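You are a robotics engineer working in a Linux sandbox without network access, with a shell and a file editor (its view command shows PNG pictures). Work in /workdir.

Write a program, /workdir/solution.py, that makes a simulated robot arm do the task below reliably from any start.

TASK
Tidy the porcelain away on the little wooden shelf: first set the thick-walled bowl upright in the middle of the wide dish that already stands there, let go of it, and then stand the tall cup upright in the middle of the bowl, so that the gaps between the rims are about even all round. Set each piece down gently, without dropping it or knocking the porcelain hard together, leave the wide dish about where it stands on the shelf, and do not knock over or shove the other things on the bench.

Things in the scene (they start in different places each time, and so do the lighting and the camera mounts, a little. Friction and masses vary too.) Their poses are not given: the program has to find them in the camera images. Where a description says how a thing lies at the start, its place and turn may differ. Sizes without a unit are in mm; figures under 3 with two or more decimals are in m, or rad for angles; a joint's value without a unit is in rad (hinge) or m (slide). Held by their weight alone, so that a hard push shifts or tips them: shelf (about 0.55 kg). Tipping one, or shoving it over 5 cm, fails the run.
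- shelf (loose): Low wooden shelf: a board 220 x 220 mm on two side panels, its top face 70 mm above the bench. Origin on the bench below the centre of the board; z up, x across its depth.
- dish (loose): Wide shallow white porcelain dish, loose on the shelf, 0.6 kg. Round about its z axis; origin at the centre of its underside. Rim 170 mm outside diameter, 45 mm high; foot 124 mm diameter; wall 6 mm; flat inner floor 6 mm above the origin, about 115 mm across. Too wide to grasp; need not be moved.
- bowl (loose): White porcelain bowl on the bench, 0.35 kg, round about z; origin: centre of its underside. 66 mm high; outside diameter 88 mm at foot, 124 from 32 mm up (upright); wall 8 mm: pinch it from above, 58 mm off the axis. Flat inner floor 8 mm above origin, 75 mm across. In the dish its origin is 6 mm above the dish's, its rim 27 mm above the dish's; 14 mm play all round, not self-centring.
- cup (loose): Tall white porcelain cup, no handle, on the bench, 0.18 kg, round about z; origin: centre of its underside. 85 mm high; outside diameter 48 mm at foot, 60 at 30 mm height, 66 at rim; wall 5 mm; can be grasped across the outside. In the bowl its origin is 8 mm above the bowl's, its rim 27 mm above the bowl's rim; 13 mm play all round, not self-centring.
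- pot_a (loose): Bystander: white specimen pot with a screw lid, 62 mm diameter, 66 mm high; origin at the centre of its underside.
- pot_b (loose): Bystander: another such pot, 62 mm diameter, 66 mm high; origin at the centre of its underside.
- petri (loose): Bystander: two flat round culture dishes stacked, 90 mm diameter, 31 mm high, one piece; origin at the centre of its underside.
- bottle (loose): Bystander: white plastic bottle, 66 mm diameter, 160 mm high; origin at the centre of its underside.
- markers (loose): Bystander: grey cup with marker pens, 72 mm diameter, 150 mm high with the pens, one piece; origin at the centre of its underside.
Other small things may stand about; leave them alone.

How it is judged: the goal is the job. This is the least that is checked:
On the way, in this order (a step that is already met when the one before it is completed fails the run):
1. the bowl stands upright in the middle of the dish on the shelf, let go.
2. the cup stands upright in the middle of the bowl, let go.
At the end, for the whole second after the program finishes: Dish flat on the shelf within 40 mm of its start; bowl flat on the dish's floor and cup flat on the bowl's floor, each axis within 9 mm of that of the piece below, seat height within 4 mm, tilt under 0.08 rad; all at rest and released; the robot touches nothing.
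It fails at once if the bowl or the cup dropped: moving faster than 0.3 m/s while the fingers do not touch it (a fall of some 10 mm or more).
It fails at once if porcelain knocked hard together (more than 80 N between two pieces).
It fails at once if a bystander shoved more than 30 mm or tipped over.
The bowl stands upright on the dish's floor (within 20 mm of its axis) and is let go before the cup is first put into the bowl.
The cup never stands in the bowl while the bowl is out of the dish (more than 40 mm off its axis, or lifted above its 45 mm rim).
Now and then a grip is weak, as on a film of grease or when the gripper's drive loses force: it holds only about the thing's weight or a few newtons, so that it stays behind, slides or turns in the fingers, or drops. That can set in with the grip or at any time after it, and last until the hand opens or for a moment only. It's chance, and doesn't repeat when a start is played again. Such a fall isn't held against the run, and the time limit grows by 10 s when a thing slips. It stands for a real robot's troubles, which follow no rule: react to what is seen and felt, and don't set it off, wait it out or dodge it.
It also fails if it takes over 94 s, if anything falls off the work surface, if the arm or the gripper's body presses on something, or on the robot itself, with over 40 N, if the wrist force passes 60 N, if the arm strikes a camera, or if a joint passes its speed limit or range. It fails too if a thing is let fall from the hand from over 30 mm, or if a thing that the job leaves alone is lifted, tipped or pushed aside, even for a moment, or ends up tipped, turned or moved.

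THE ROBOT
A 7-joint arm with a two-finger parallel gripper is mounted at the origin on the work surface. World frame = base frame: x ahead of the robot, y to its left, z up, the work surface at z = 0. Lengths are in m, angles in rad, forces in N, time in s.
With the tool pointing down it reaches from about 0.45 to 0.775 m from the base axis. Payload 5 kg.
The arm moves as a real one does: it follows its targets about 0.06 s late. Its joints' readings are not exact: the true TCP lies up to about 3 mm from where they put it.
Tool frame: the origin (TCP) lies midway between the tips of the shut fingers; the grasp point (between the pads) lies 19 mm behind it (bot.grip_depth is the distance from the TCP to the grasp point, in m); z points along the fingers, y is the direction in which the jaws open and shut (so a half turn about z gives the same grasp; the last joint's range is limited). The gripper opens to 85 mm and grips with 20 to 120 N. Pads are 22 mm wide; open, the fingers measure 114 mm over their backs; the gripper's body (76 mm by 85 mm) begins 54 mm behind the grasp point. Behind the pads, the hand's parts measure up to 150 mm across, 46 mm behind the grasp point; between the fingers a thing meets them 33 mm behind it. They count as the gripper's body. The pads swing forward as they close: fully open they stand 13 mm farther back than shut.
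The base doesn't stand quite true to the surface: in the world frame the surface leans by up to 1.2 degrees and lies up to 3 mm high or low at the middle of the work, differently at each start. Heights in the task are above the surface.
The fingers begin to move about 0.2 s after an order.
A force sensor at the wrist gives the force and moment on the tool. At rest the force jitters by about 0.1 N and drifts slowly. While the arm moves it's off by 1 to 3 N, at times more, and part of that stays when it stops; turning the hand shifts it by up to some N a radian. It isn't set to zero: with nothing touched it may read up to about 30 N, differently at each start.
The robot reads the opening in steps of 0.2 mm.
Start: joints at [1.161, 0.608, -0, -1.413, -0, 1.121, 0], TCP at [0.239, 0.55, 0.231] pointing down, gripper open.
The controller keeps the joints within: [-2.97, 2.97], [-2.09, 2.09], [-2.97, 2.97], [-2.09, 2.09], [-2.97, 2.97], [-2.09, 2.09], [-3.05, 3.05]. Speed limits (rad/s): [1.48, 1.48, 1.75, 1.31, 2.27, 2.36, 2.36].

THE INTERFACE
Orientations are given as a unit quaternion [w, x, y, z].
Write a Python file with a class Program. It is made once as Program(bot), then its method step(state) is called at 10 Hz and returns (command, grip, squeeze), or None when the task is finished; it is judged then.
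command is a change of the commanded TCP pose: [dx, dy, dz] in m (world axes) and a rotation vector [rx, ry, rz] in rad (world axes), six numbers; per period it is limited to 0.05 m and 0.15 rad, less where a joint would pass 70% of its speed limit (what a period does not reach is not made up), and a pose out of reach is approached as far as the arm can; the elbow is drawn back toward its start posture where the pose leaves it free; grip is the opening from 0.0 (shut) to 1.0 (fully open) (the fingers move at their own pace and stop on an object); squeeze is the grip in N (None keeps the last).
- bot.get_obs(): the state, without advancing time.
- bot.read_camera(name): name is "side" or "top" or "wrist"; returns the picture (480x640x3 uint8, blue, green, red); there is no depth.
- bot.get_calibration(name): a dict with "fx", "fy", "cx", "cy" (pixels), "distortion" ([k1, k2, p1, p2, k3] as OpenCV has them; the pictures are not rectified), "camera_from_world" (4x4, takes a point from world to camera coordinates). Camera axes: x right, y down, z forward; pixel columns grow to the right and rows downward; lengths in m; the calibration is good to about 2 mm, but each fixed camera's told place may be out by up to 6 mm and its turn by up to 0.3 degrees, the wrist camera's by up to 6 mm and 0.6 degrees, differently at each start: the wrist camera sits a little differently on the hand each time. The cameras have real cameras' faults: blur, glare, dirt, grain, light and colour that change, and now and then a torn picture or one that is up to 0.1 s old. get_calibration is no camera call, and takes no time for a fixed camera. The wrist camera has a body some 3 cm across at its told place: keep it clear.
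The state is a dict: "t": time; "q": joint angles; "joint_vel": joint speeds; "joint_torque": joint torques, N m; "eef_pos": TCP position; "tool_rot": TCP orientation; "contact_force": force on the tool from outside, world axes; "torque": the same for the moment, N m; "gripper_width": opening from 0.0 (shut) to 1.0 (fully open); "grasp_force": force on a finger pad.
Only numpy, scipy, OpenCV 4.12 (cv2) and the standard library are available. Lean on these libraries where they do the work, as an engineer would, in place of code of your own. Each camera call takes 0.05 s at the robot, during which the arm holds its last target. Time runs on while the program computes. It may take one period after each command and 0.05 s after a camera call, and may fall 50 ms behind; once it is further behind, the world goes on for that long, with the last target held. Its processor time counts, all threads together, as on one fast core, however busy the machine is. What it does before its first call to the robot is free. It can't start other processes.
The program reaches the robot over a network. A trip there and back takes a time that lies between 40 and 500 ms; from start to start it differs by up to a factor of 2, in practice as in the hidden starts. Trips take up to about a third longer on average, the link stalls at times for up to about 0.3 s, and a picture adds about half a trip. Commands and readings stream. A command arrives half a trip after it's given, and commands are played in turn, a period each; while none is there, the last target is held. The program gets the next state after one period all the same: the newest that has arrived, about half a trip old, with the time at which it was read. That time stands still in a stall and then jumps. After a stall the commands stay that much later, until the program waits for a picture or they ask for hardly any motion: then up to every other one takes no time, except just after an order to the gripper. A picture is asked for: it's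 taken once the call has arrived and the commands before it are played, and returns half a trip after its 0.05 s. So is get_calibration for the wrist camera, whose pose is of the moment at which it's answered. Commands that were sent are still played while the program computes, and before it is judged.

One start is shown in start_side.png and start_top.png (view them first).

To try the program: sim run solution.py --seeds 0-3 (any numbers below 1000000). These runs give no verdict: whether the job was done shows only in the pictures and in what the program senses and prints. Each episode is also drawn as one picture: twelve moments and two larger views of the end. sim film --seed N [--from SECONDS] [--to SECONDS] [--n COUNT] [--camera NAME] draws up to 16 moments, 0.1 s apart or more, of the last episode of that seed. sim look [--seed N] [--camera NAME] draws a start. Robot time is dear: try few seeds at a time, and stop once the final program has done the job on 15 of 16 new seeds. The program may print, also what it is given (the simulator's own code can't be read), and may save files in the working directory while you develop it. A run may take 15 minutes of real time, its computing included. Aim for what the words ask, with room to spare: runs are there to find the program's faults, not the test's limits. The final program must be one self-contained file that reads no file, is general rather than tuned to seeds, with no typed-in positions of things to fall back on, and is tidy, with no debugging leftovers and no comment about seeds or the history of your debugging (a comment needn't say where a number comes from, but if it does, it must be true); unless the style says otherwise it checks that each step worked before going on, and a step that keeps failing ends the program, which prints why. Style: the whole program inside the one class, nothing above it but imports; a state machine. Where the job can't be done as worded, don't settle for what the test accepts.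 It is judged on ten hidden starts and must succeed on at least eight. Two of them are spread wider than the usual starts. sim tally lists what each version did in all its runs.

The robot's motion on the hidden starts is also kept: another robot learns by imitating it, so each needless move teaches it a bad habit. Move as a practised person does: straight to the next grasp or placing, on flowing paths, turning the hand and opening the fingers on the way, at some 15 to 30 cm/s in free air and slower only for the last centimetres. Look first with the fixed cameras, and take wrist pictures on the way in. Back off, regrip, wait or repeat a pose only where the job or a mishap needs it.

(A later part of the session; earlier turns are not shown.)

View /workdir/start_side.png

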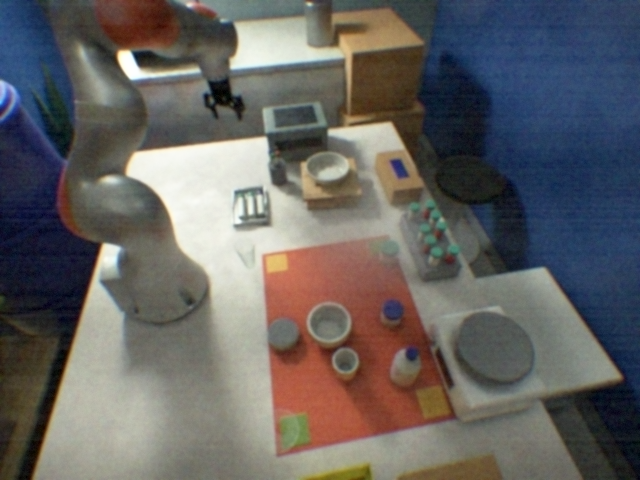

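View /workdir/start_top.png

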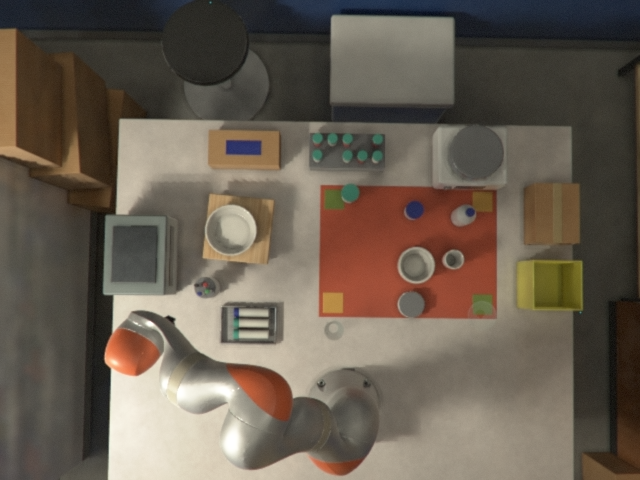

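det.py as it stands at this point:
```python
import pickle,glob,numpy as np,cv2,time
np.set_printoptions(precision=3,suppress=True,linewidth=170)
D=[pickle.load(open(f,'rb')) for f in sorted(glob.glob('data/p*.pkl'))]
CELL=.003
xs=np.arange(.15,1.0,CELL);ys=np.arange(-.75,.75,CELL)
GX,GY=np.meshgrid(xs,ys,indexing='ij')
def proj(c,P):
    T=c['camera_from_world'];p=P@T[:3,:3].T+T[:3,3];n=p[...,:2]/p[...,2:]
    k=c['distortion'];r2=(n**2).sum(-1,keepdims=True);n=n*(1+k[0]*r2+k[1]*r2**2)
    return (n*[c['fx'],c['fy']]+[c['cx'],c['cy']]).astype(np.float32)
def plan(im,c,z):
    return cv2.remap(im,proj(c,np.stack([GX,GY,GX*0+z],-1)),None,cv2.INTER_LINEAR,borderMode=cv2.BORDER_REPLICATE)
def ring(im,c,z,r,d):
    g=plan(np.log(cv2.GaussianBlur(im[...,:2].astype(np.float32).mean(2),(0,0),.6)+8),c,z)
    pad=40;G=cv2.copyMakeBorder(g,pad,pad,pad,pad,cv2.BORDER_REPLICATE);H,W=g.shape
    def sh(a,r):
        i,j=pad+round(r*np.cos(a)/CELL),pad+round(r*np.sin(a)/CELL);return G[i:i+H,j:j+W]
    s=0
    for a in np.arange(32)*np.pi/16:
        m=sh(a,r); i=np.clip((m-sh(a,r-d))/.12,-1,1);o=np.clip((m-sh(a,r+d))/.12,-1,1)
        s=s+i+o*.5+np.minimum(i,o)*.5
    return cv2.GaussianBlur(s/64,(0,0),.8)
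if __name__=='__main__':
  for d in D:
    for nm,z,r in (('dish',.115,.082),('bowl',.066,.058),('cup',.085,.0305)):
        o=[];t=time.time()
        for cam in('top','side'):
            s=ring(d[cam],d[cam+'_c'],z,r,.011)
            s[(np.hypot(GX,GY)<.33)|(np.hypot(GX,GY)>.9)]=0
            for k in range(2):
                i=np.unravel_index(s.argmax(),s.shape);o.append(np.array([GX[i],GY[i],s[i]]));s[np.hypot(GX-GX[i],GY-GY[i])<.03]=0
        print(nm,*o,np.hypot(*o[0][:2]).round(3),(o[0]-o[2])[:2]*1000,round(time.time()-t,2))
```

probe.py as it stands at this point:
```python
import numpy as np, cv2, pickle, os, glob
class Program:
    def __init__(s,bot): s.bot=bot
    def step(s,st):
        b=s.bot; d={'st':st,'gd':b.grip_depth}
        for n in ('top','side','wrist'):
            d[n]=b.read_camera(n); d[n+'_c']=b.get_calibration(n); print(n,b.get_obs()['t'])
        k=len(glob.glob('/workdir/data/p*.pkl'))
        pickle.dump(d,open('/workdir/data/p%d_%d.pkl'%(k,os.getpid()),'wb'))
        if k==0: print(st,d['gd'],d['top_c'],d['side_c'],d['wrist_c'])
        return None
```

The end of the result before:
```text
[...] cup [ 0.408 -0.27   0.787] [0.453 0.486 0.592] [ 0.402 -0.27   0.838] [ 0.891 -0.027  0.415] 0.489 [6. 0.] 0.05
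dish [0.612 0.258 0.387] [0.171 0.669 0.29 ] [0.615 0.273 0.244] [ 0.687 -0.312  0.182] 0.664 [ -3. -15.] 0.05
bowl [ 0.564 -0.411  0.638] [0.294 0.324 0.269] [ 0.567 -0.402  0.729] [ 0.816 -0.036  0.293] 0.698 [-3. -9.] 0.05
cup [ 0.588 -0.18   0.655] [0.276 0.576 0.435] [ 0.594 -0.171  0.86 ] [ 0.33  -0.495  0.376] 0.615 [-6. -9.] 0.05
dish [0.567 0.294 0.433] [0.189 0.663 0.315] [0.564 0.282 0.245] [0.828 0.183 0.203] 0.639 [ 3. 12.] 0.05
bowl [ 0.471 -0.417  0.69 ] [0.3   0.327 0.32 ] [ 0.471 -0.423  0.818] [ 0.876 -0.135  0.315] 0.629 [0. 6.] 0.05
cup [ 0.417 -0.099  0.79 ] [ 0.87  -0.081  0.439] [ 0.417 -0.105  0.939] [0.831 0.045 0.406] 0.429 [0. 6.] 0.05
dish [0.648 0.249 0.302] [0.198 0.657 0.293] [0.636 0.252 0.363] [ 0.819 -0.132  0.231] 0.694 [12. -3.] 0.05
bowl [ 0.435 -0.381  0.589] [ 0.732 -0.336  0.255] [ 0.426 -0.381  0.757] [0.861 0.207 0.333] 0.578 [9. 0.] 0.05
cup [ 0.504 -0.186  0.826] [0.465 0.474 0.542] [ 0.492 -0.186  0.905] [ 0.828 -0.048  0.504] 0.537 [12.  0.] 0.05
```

```bash
cd /workdir; cat > probe2.py <<'E'
import numpy as np, cv2, pickle, os, glob
from scipy.spatial.transform import Rotation as R
CELL=.003
GX,GY=np.meshgrid(np.arange(.3,.8,CELL),np.arange(-.55,.42,CELL),indexing='ij')
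src=open('/workdir/det.py').read()
exec(src[src.index('def proj'):src.index('if __name__')])
class Program:
    def __init__(s,bot): s.bot=bot; s.g=s.run(); s.w=1.0
    def step(s,st):
        s.st=st; s.log.append(st) if hasattr(s,'log') else None
        return next(s.g,None)
    def move(s,p,yaw,T):
        d=np.array([*(np.array(p)-s.p),0,0,yaw-s.yaw]);n=int(T*10);u=np.linspace(0,1,n+1);u=u**3*(10-15*u+6*u*u)
        for k in np.diff(u): yield d*k,s.w,40
        s.p=np.array(p);s.yaw=yaw
    def run(s):
        b=s.bot;s.log=[];out={'shots':[]};s.p=s.st['eef_pos'];s.yaw=s.st['q'][0]
        im=b.read_camera('top');c=b.get_calibration('top');out['w0']=b.read_camera('wrist');out['wc']=b.get_calibration('wrist');out['st0']=b.get_obs();P={}
        for nm,z,r in (('dish',.115,.082),('bowl',.066,.058),('cup',.085,.0305)):
            sc=ring(im,c,z,r,.011);i=np.unravel_index(sc.argmax(),sc.shape);P[nm]=np.array([GX[i],GY[i],z])
        for nm,off,h,w in (('dish',.058,.08,1),('bowl',.058,.06,.5),('cup',0,.06,1)):
            p=P[nm].copy();yaw=np.arctan2(p[1],p[0]);p+=[off*np.sin(yaw),-off*np.cos(yaw),h];s.w=w
            if nm=='cup': yield from s.move([*s.p[:2],.22],s.yaw,1)
            yield from s.move([*p[:2],.22],yaw,2.8)
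            yield from s.move(p,yaw,1)
            im=b.read_camera('wrist');st=b.get_obs();out['shots'].append((nm,im,st,P[nm]));print(nm,st['t'],st['eef_pos']-p,st['q'],st['gripper_width'])
            if nm=='dish': yield from s.move([*s.p[:2],.22],s.yaw,.5)
        out['log']=s.log
        pickle.dump(out,open('/workdir/data/q%d.pkl'%os.getpid(),'wb'))
E
sim run probe2.py --seeds 0-3; cat > v2.py <<'E'
import pickle,glob,numpy as np,cv2
D=[pickle.load(open(f,'rb')) for f in sorted(glob.glob('data/q*.pkl'))]
cv2.imwrite('m.png',np.vstack([np.hstack([s[1] for s in d['shots']]) for d in D]))
E
python3 v2.py
```

View /workdir/m.png

```text
seed 0: ran (15.87 s)
  peaks (forces smoothed over 0.04 s; joint_speed as a share of its limit): {'wrist_N': 1.86, 'joint_speed': 0.43}
  printed:
    dish 4.7583 [ 1.52089251e-05 -5.37735317e-05 -7.41858999e-06] [ 0.47437819  0.68137629 -0.09143882 -1.39252727  0.06554335  1.07066498
     -0.13858262] 1.0000585480093676
    bowl 9.375 [-5.68852690e-05 -5.27240322e-05 -2.70944372e-05] [-0.55982972  0.62532063 -0.18111256 -1.71717442  0.14569926  0.81228714
     -0.2228822 ] 0.4991217798594848
    cup 14.475 [-2.93986478e-05 -1.00970748e-05 -3.30824746e-05] [-0.35876421  0.54445198  0.00923106 -1.78409061 -0.0065964   0.81317195
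      0.00528024] 1.0000585480093676
seed 1: ran (15.79 s)
  peaks (forces smoothed over 0.04 s; joint_speed as a share of its limit): {'wrist_N': 4.53, 'joint_speed': 0.43}
  printed:
    dish 4.7 [ 2.61141848e-05 -5.72328691e-05 -1.83529674e-06] [ 0.4073269   0.90293008 -0.08125318 -0.98984864  0.06709323  1.25111713
     -0.11510048] 1.0000585480093676
    bowl 9.275 [-4.99865721e-05 -5.85526406e-07 -5.25901500e-05] [-0.21041982  0.60683238 -0.1011954  -1.74221868  0.08062865  0.79672688
     -0.17451088] 0.4991217798594848
    cup 14.3917 [-2.77390616e-05 -1.04855806e-05 -3.16271304e-05] [-0.44206706  0.49321416 -0.07163531 -1.87434111  0.04836818  0.7757883
     -0.04052136] 1.0000585480093676
seed 2: ran (15.91 s)
  peaks (forces smoothed over 0.04 s; joint_speed as a share of its limit): {'wrist_N': 3.14, 'joint_speed': 0.45}
  printed:
    dish 4.7333 [-5.62540831e-06 -7.69894300e-06 -2.67481366e-06] [ 0.4856081   0.69072238 -0.08882294 -1.37594273  0.06418546  1.07778285
     -0.1365442 ] 1.0000585480093676
    bowl 9.4 [-5.27594947e-05 -5.91488302e-05 -1.92883814e-05] [-0.57029905  0.69668585 -0.17119235 -1.58333964  0.14295743  0.87390909
     -0.2061375 ] 0.4991217798594848
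    cup 14.525 [-1.21066213e-05 -7.65180662e-06 -3.32558527e-05] [-0.08907092  0.51227408  0.06379116 -1.84130862 -0.04405304  0.78944726
      0.03642422] 1.0000585480093676
seed 3: ran (16.22 s)
  peaks (forces smoothed over 0.04 s; joint_speed as a share of its limit): {'wrist_N': 7.05, 'joint_speed': 0.39}
  printed:
    dish 4.925 [ 1.40055625e-05 -4.06523320e-05  2.00985556e-06] [ 0.34399473  0.5574562  -0.13107598 -1.60719958  0.08319784  0.9824049
     -0.16812954] 1.0000585480093676
    bowl 9.675 [-2.29855021e-05 -1.95238844e-05 -4.23023758e-06] [-0.61128452  0.72509696 -0.15753903 -1.52799045  0.13331811  0.89907195
     -0.19357848] 0.4991217798594848
    cup 14.8417 [-1.35637680e-05 -2.32445146e-05 -2.76760667e-05] [-0.36409595  0.73661926  0.01026284 -1.43689716 -0.00844255  0.96816749
      0.00571085] 1.0000585480093676
seed 0 drawn, picture: /workdir/pics/film_16_0.png
seed 1 drawn, picture: /workdir/pics/film_16_1.png
seed 2 drawn, picture: /workdir/pics/film_16_2.png
seed 3 drawn, picture: /workdir/pics/film_16_3.png
4 run
```

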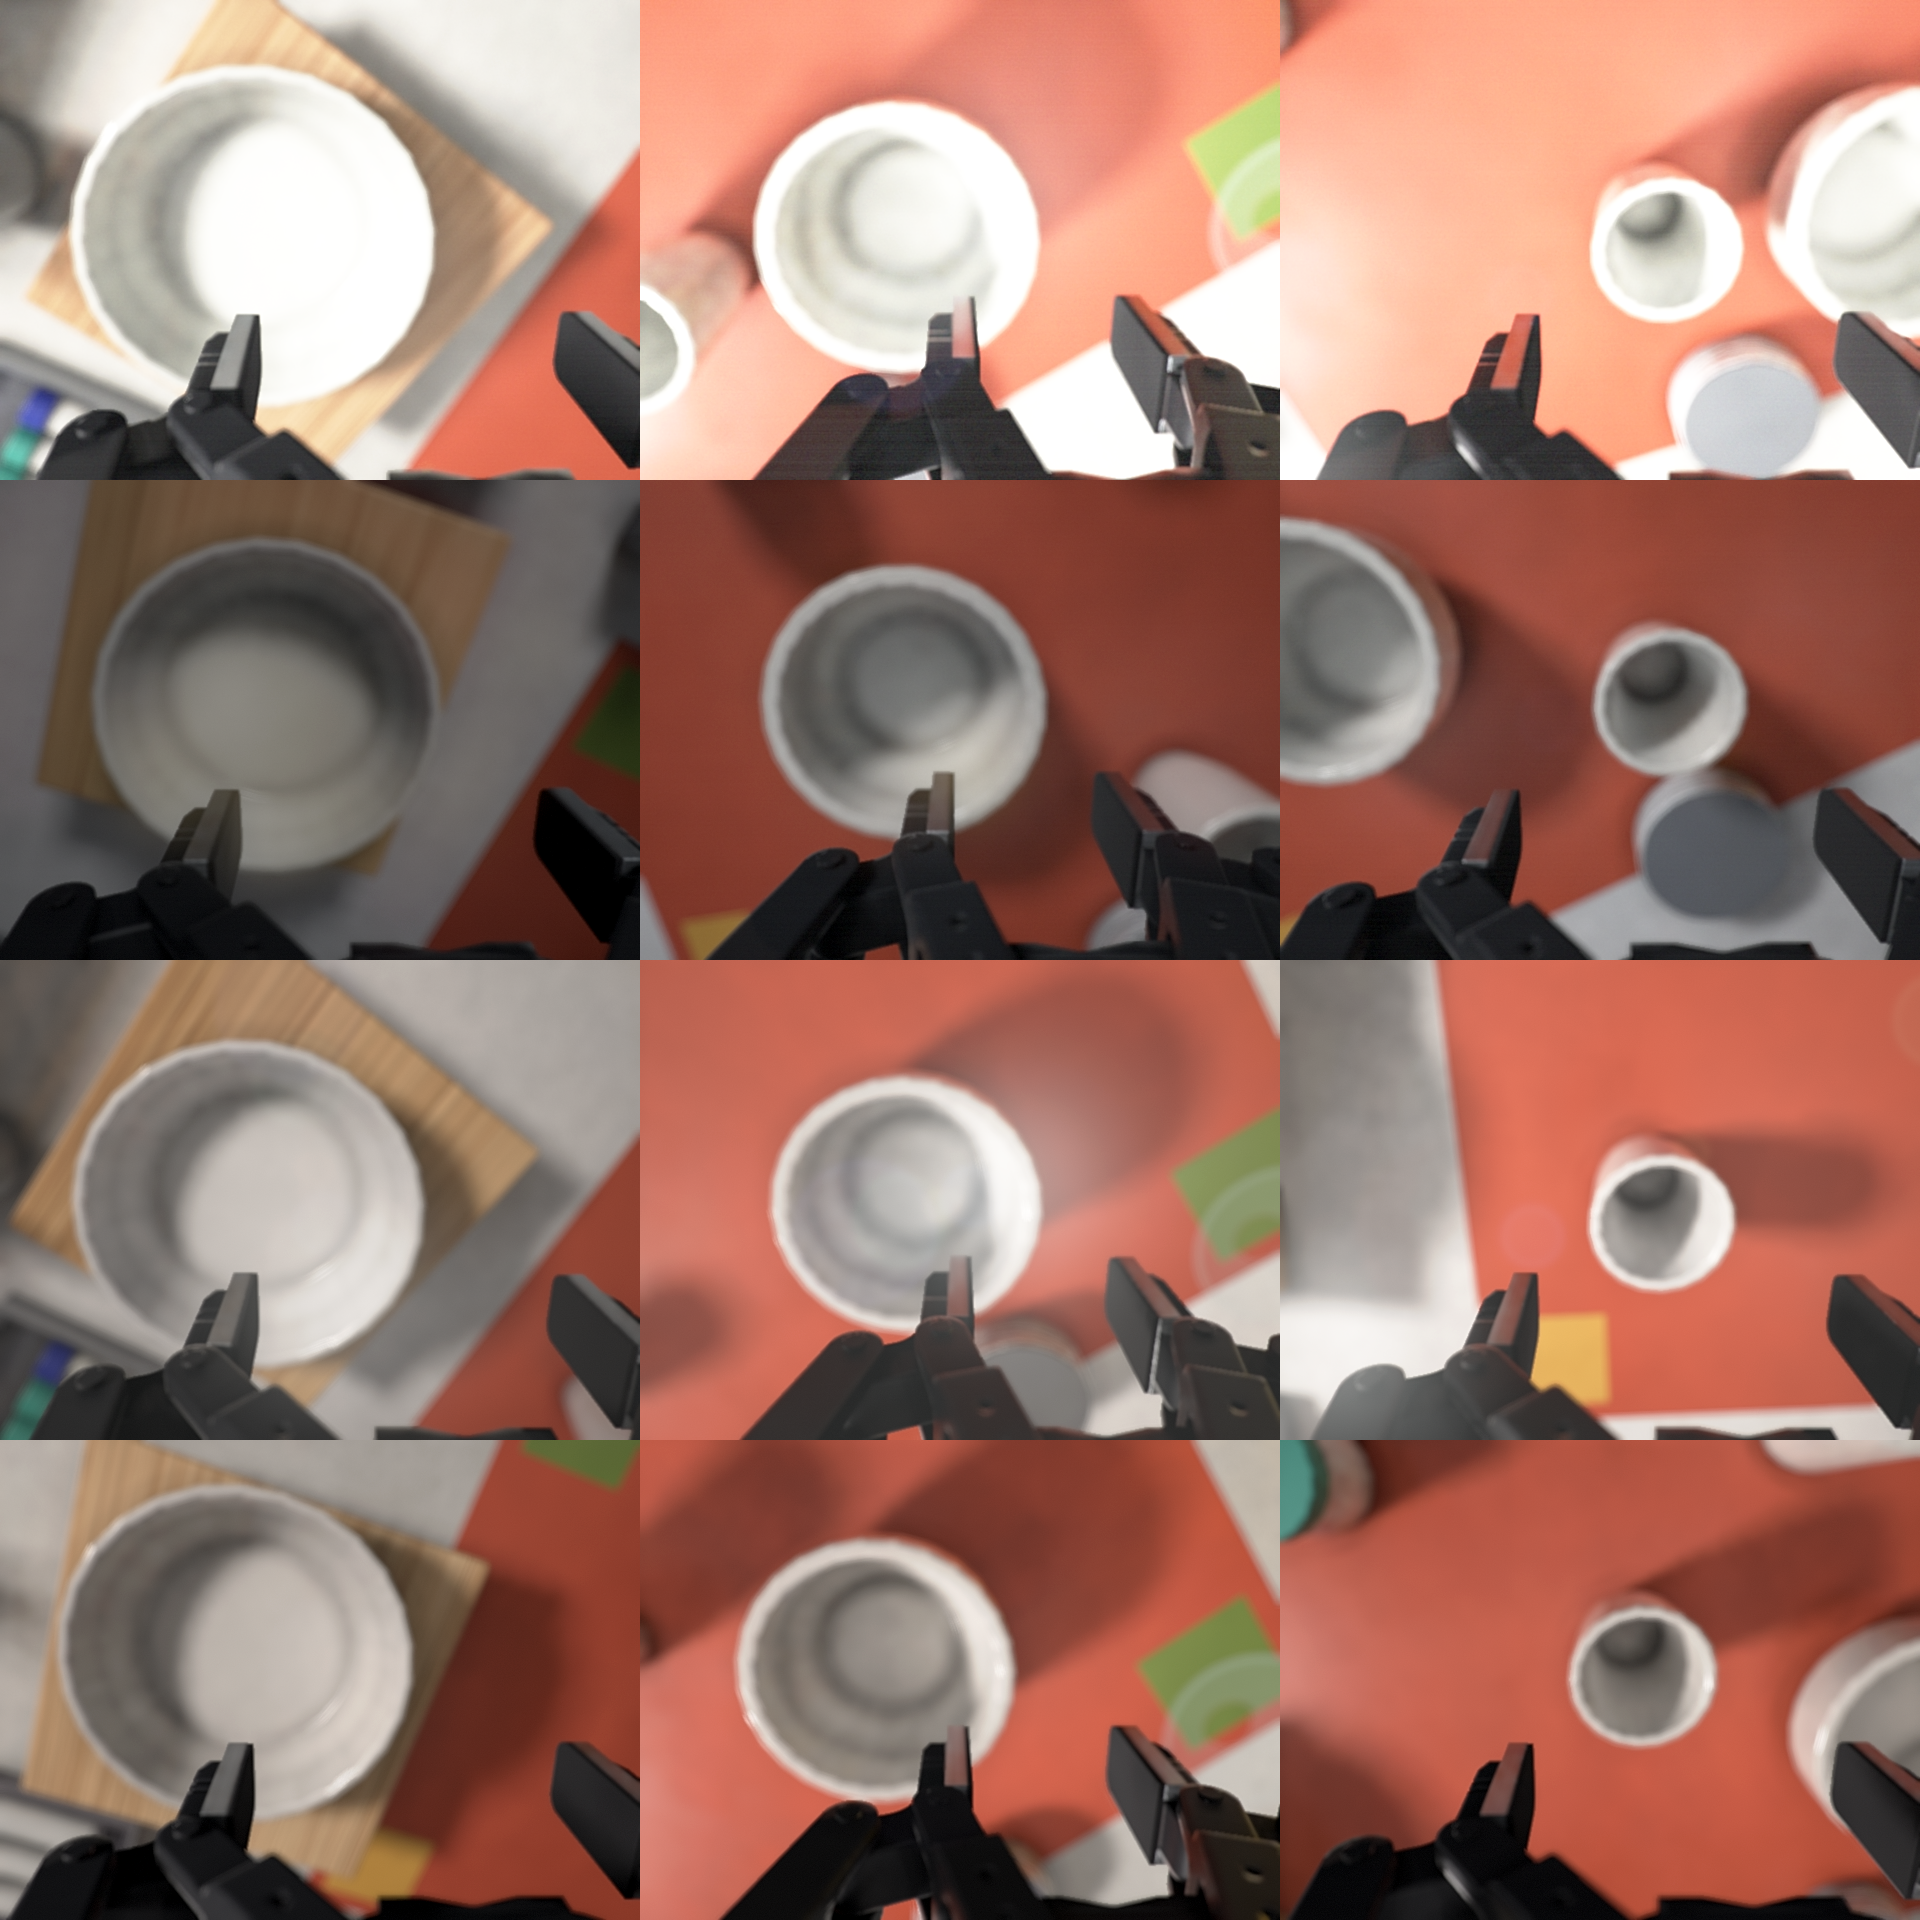

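```bash
cd /workdir; cat > v3.py <<'E'
import pickle,glob,numpy as np,cv2
D=[pickle.load(open(f,'rb')) for f in sorted(glob.glob('data/p*.pkl'))]
def z(im): return cv2.resize((255*(np.hstack([im[270:420,180:300],im[270:420,510:640]])/255)**.6).astype(np.uint8),None,fx=2.5,fy=2.5,interpolation=cv2.INTER_CUBIC)
ims=[z(d['wrist']) for d in D]
cv2.imwrite('m.png',np.vstack([np.hstack(ims[i:i+3]) for i in range(0,12,3)]))
E
python3 v3.py
python3 - <<'E'
s=open('/workdir/probe2.py').read()
a=s.index("        for nm,off,h,w");b=s.index("        out['log']")
s=s[:a]+'''        p=P['bowl'].copy();y0=np.arctan2(p[1],p[0])
        yield from s.move([*p[:2],.25],y0,3.2)
        for dy,z in ((0,.25),(1.6,.25),(1.6,.14),(0,.14),(-1.6,.14),(-1.6,.25)):
            yield from s.move([*p[:2],z],y0+dy,2.2 if abs(y0+dy-s.yaw)>.1 else 1)
            yield np.zeros(6),1,40
            im=b.read_camera('wrist');st=b.get_obs();out['shots'].append(('bowl',im,st,P['bowl']))
'''+s[b:].replace('/q%d','/r%d')
open('/workdir/probe3.py','w').write(s)
E
sim run probe3.py --seeds 1-2
```

View /workdir/m.png

```text
seed 1: ran (17.18 s)
  peaks (forces smoothed over 0.04 s; joint_speed as a share of its limit): {'wrist_N': 6.63, 'joint_speed': 0.53}
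seed 2: ran (17.51 s)
  peaks (forces smoothed over 0.04 s; joint_speed as a share of its limit): {'wrist_N': 3.81, 'joint_speed': 0.64}
seed 1 drawn, picture: /workdir/pics/film_18_1.png
seed 2 drawn, picture: /workdir/pics/film_18_2.png
2 run
```

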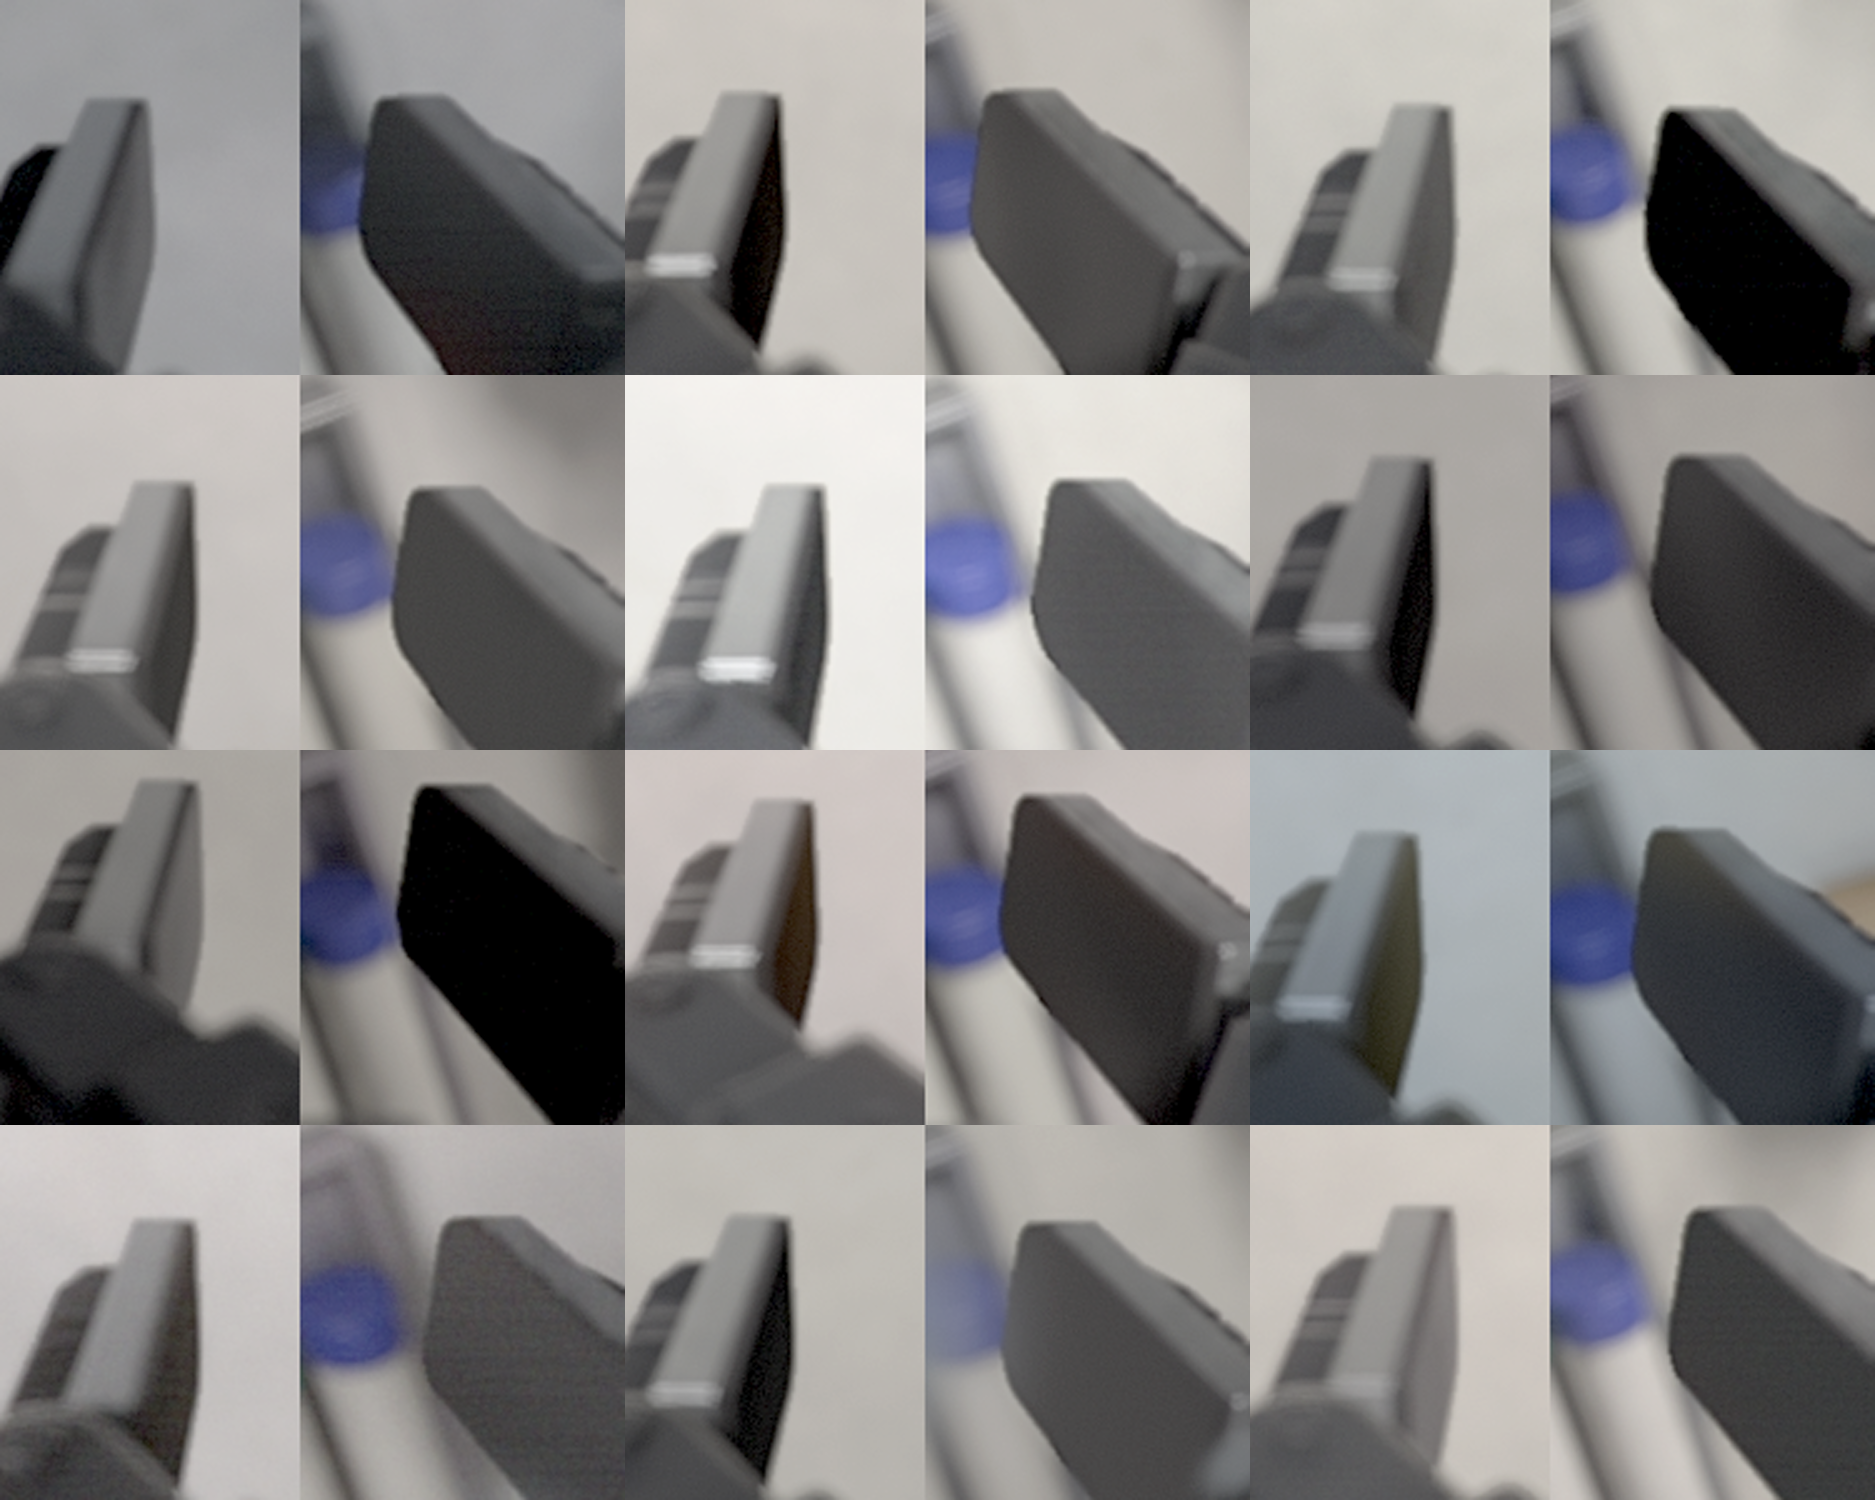

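```bash
cd /workdir; cat > fit.py <<'E'
import pickle,glob,numpy as np,cv2,time
from scipy.spatial.transform import Rotation as R
from scipy.optimize import least_squares
np.set_printoptions(precision=2,suppress=True,linewidth=170)
def pose(st):
    T=np.eye(4);T[:3,:3]=R.from_quat(st['tool_rot'],scalar_first=True).as_matrix();T[:3,3]=st['eef_pos'];return T
def proj(c,P):
    T=c['camera_from_world'];p=P@T[:3,:3].T+T[:3,3];n=p[...,:2]/p[...,2:]
    return (n*[c['fx'],c['fy']]+[c['cx'],c['cy']]).astype(np.float32)
def sample(im,uv): return cv2.remap(im,uv,None,cv2.INTER_LINEAR)
def fit(im,c,P,N,span,step):
    g=im[...,:2].astype(np.float32).mean(2); g=np.sqrt(g/np.percentile(g[::8,::8],90))
    def grad(s):
        b=cv2.GaussianBlur(g,(0,0),s);return cv2.merge([cv2.Sobel(b,-1,1,0,scale=1/8),cv2.Sobel(b,-1,0,1,scale=1/8)])
    n=proj(c,P+N*1e-3)-proj(c,P);n=np.c_[-n[:,1],n[:,0]];n/=np.linalg.norm(n,axis=1,keepdims=True)
    S=np.stack(np.meshgrid(*[np.arange(-a,a+1e-6,b) for a,b in zip(span,step)]),-1).reshape(-1,3)
    sc=np.tanh((sample(grad(2.),proj(c,S[:,None]+P))*n).sum(-1)/.008).mean(1)
    t=S[sc.argmax()];G=grad(1.3)
    for w in (6,3.5):
        k=np.arange(-w,w+.1,.25,dtype=np.float32);uv=proj(c,P+t)
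        pr=(sample(G,uv[:,None]+k[:,None]*n[:,None])*n[:,None]).sum(-1)
        j=pr.argmax(1);ok=(j>0)&(j<len(k)-1)&(pr.max(1)>.004);e=uv+k[j,None]*n
        T=c['camera_from_world']
        def res(t):
            p=(P[ok]+t)@T[:3,:3].T+T[:3,3];return ((p[:,:2]/p[:,2:]*c['fx']+[c['cx'],c['cy']]-e[ok])*n[ok]).sum(1)
        r=least_squares(res,t,loss='cauchy',f_scale=1.,x_scale=1e-3);t=r.x
    full=np.full(len(P),np.nan);full[ok]=r.fun
    return t,sc.max(),(abs(r.fun)<1.5).sum()/len(P),full,e
def rim(ro,ri,n=60):
    a=np.arange(n)*2*np.pi/n;u=np.c_[np.cos(a),np.sin(a),0*a];T=np.c_[-np.sin(a),np.cos(a),0*a]
    return np.r_[u*ro,u*ri],np.r_[-T,T]
RIM={'dish':(.085,.079),'bowl':(.062,.054),'cup':(.033,.028)}
def fingers():
    segs=[((.005,-.0425,-.013),(-.006,-.0425,-.013)),((.007,-.0475,-.013),(.007,-.044,-.013)),
          ((-.006,.0425,-.013),(.005,.0425,-.013)),((.007,.0445,-.013),(.007,.0475,-.013))]
    P=[];T=[]
    for a,b in segs:
        a,b=np.array(a),np.array(b);P+=list(np.linspace(a,b,10));T+=[-(b-a)/np.linalg.norm(b-a)]*10
    return np.array(P),np.array(T)
if __name__=='__main__':
  D=[pickle.load(open(f,'rb')) for f in sorted(glob.glob('data/p*.pkl'))]
  A=[]
  for d in D:
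    c=dict(d['wrist_c']);c['camera_from_world']=c['camera_from_world']@pose(d['st'])
    t,s,q,r,e=fit(d['wrist'],c,*fingers(),(.009,.009,.008),(.001,.001,.002));print(t*1e3,round(s,2),q,np.nanmean(r.reshape(4,10),1));A.append(t)
  print(np.mean(A,0)*1e3,np.std(A,0)*1e3)
  for f in sorted(glob.glob('data/[qr]*.pkl')):
    d=pickle.load(open(f,'rb'));X=d['wc']['camera_from_world']@pose(d['st0']);c=dict(d['wc'],camera_from_world=X)
    t,s,q,r,e=fit(d['w0'],c,*fingers(),(.009,.009,.008),(.001,.001,.002));print(f,t*1e3,s,q)
    X=X.copy();X[:3,3]+=X[:3,:3]@t
    for nm,im,st,p in d['shots']:
        c=dict(c,camera_from_world=X@np.linalg.inv(pose(st)));P,T=rim(*RIM[nm]);t0=time.time()
        t,s,q,r,e=fit(im,c,P+p,T,(.024,.024,.012),(.002,.002,.004));print('  ',nm,(p+t)*1e3,t*1e3,round(s,2),round(q,2),np.nanmedian(r.reshape(2,-1),1),round(time.time()-t0,3))
        if st['gripper_width']>.99:
            t,s,q,r,e=fit(im,dict(c,camera_from_world=X),*fingers(),(.003,.003,.004),(.001,.001,.002));print('          f',t*1e3,q)
E
python3 fit.py
```

```text
[-0.44 -4.22 -1.78] 1.0 1.0 [ 0.01  0.69 -0.03 -0.71]
[-1.55 -4.21  2.08] 1.0 1.0 [ 0.    0.55  0.05 -0.63]
[-2.64  1.41  0.31] 1.0 0.95 [-0.   -0.74 -0.02  0.74]
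[-2.54  0.56 -0.55] 1.0 1.0 [ 0.01 -1.08 -0.01  1.02]
[-1.41  1.45 -2.19] 1.0 0.9 [-0.01  1.03  0.   -1.02]
[ 2.46 -0.38 -3.52] 1.0 1.0 [-0.04  0.39  0.   -0.28]
[5.92 1.31 1.73] 1.0 0.9 [ 0.   -0.93  0.    0.74]
[ 3.23 -0.36  3.8 ] 1.0 0.9 [ 0.    1.    0.01 -0.78]
[ 1.91 -1.99 -2.23] 1.0 1.0 [ 0.01  0.83  0.   -0.79]
[ 1.93  1.48 -5.3 ] 1.0 1.0 [ 0.01  0.67  0.   -0.71]
[ 0.45 -2.46 -2.78] 1.0 0.85 [-0.07 -1.73  0.02  0.74]
[ 1.92  2.24 -2.55] 1.0 1.0 [0.   0.01 0.   0.06]
[ 0.77 -0.43 -1.08] [2.48 2.18 2.51]
data/q3234.pkl [-1.46  1.44 -2.18] 0.9997171 0.9
   dish [526.62 293.09 116.16] [-7.38 -5.91  1.16] 0.6 0.59 [-0.01  0.48] 0.069
          f [-0.29  0.04 -0.25] 0.8
   bowl [ 436.87 -296.45   61.22] [-4.13 -4.45 -4.78] 0.65 0.45 [0.23 0.43] 0.047
   cup [ 471.26 -178.86   79.22] [-5.74 -3.86 -5.78] 0.71 0.39 [1.34 0.72] 0.051
          f [ 0.47  0.14 -0.83] 0.9
data/q3235.pkl [-0.45 -4.22 -1.77] 0.9994726 1.0
   dish [634.73 292.68 106.94] [ -1.27 -15.32  -8.06] 0.66 0.53 [-0.12 -0.84] 0.041
          f [-0.09  0.03 -0.22] 0.775
   bowl [ 514.66 -105.98   61.47] [  1.66 -14.98  -4.53] 0.82 0.74 [0.19 0.17] 0.042
   cup [ 421.85 -242.23   81.88] [  1.85 -13.23  -3.12] 0.84 0.68 [0.11 0.33] 0.041
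          f [-0.06 -0.    0.04] 0.8
data/q3236.pkl [-2.55  0.55 -0.54] 0.99918187 1.0
   dish [521.65 302.11 111.55] [-12.35  -5.89  -3.45] 0.66 0.5 [-1.16 -0.62] 0.042
          f [0.18 0.07 0.17] 0.75
   bowl [ 463.17 -319.98   54.66] [-10.83  -3.98 -11.34] 0.8 0.63 [-0.13 -0.16] 0.043
   cup [478.13 -22.57  76.9 ] [-10.87  -3.57  -8.1 ] 0.88 0.8 [0.29 0.76] 0.043
          f [-0.    0.13  0.21] 1.0
data/q3238.pkl [ 2.46 -0.39 -3.52] 0.99909985 1.0
   dish [510.16 195.97 106.18] [-5.84  4.97 -8.82] 0.73 0.49 [-0.65 -0.38] 0.044
          f [ 0.1   0.27 -0.16] 0.95
   bowl [ 475.16 -335.57   55.1 ] [ -1.84   4.43 -10.9 ] 0.86 0.6 [0.31 0.36] 0.042
   cup [ 571.13 -208.98   73.29] [ -1.87   5.02 -11.71] 0.98 0.86 [0.2 0.3] 0.043
          f [-0.3   0.19  0.62] 0.975
data/r6281.pkl [-0.45 -4.22 -1.77] 0.9994726 1.0
   bowl [ 515.47 -105.46   63.74] [  2.47 -14.46  -2.26] 0.9 0.65 [0.38 1.49] 0.04
          f [ 0.48 -0.19 -0.25] 0.75
   bowl [ 517.49 -108.38   62.95] [  4.49 -17.38  -3.05] 0.88 0.75 [0.5  1.11] 0.042
          f [-0.24 -1.78 -3.44] 0.5
   bowl [ 517.68 -108.65   61.94] [  4.68 -17.65  -4.06] 0.87 0.73 [0.46 0.8 ] 0.042
          f [-1.02 -1.76 -3.76] 0.475
   bowl [ 514.91 -106.14   62.08] [  1.91 -15.14  -3.92] 0.86 0.67 [0.31 0.25] 0.042
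          f [-73736.73 -23323.06 133570.53] 0.75
   bowl [ 518.39 -103.71   61.28] [  5.39 -12.71  -4.72] 0.86 0.76 [0.29 0.65] 0.043
          f [ 0.36 -0.11 -0.21] 0.75
   bowl [ 519.05 -103.52   61.74] [  6.05 -12.52  -4.26] 0.88 0.71 [0.48 0.78] 0.041
          f [ 0.08 -0.03 -0.07] 0.975
data/r6284.pkl [-2.55  0.55 -0.54] 0.99918187 1.0
   bowl [ 463.64 -321.     55.52] [-10.36  -5.   -10.48] 0.87 0.77 [0.3  0.71] 0.041
          f [0.04 0.16 0.28] 0.8
   bowl [ 466.62 -323.76   55.57] [ -7.38  -7.76 -10.43] 0.87 0.68 [0.36 0.6 ] 0.042
          f [-0.38  0.2   0.43] 0.775
   bowl [ 465.61 -323.75   53.76] [ -8.39  -7.75 -12.24] 0.83 0.69 [0.05 0.18] 0.045
          f [-0.08  0.13  0.35] 1.0
   bowl [ 463.01 -319.98   54.22] [-10.99  -3.98 -11.78] 0.85 0.75 [0.19 0.27] 0.042
          f [ 0.08  0.11 -0.  ] 0.95
   bowl [ 466.84 -318.08   54.47] [ -7.16  -2.08 -11.53] 0.86 0.71 [-0.13 -0.34] 0.04
          f [ 1.29 -1.32 -2.63] 0.75
   bowl [ 467.11 -318.56   55.8 ] [ -6.89  -2.56 -10.2 ] 0.88 0.72 [0.25 0.93] 0.04
          f [ 1.77 -1.6  -3.01] 0.525
```

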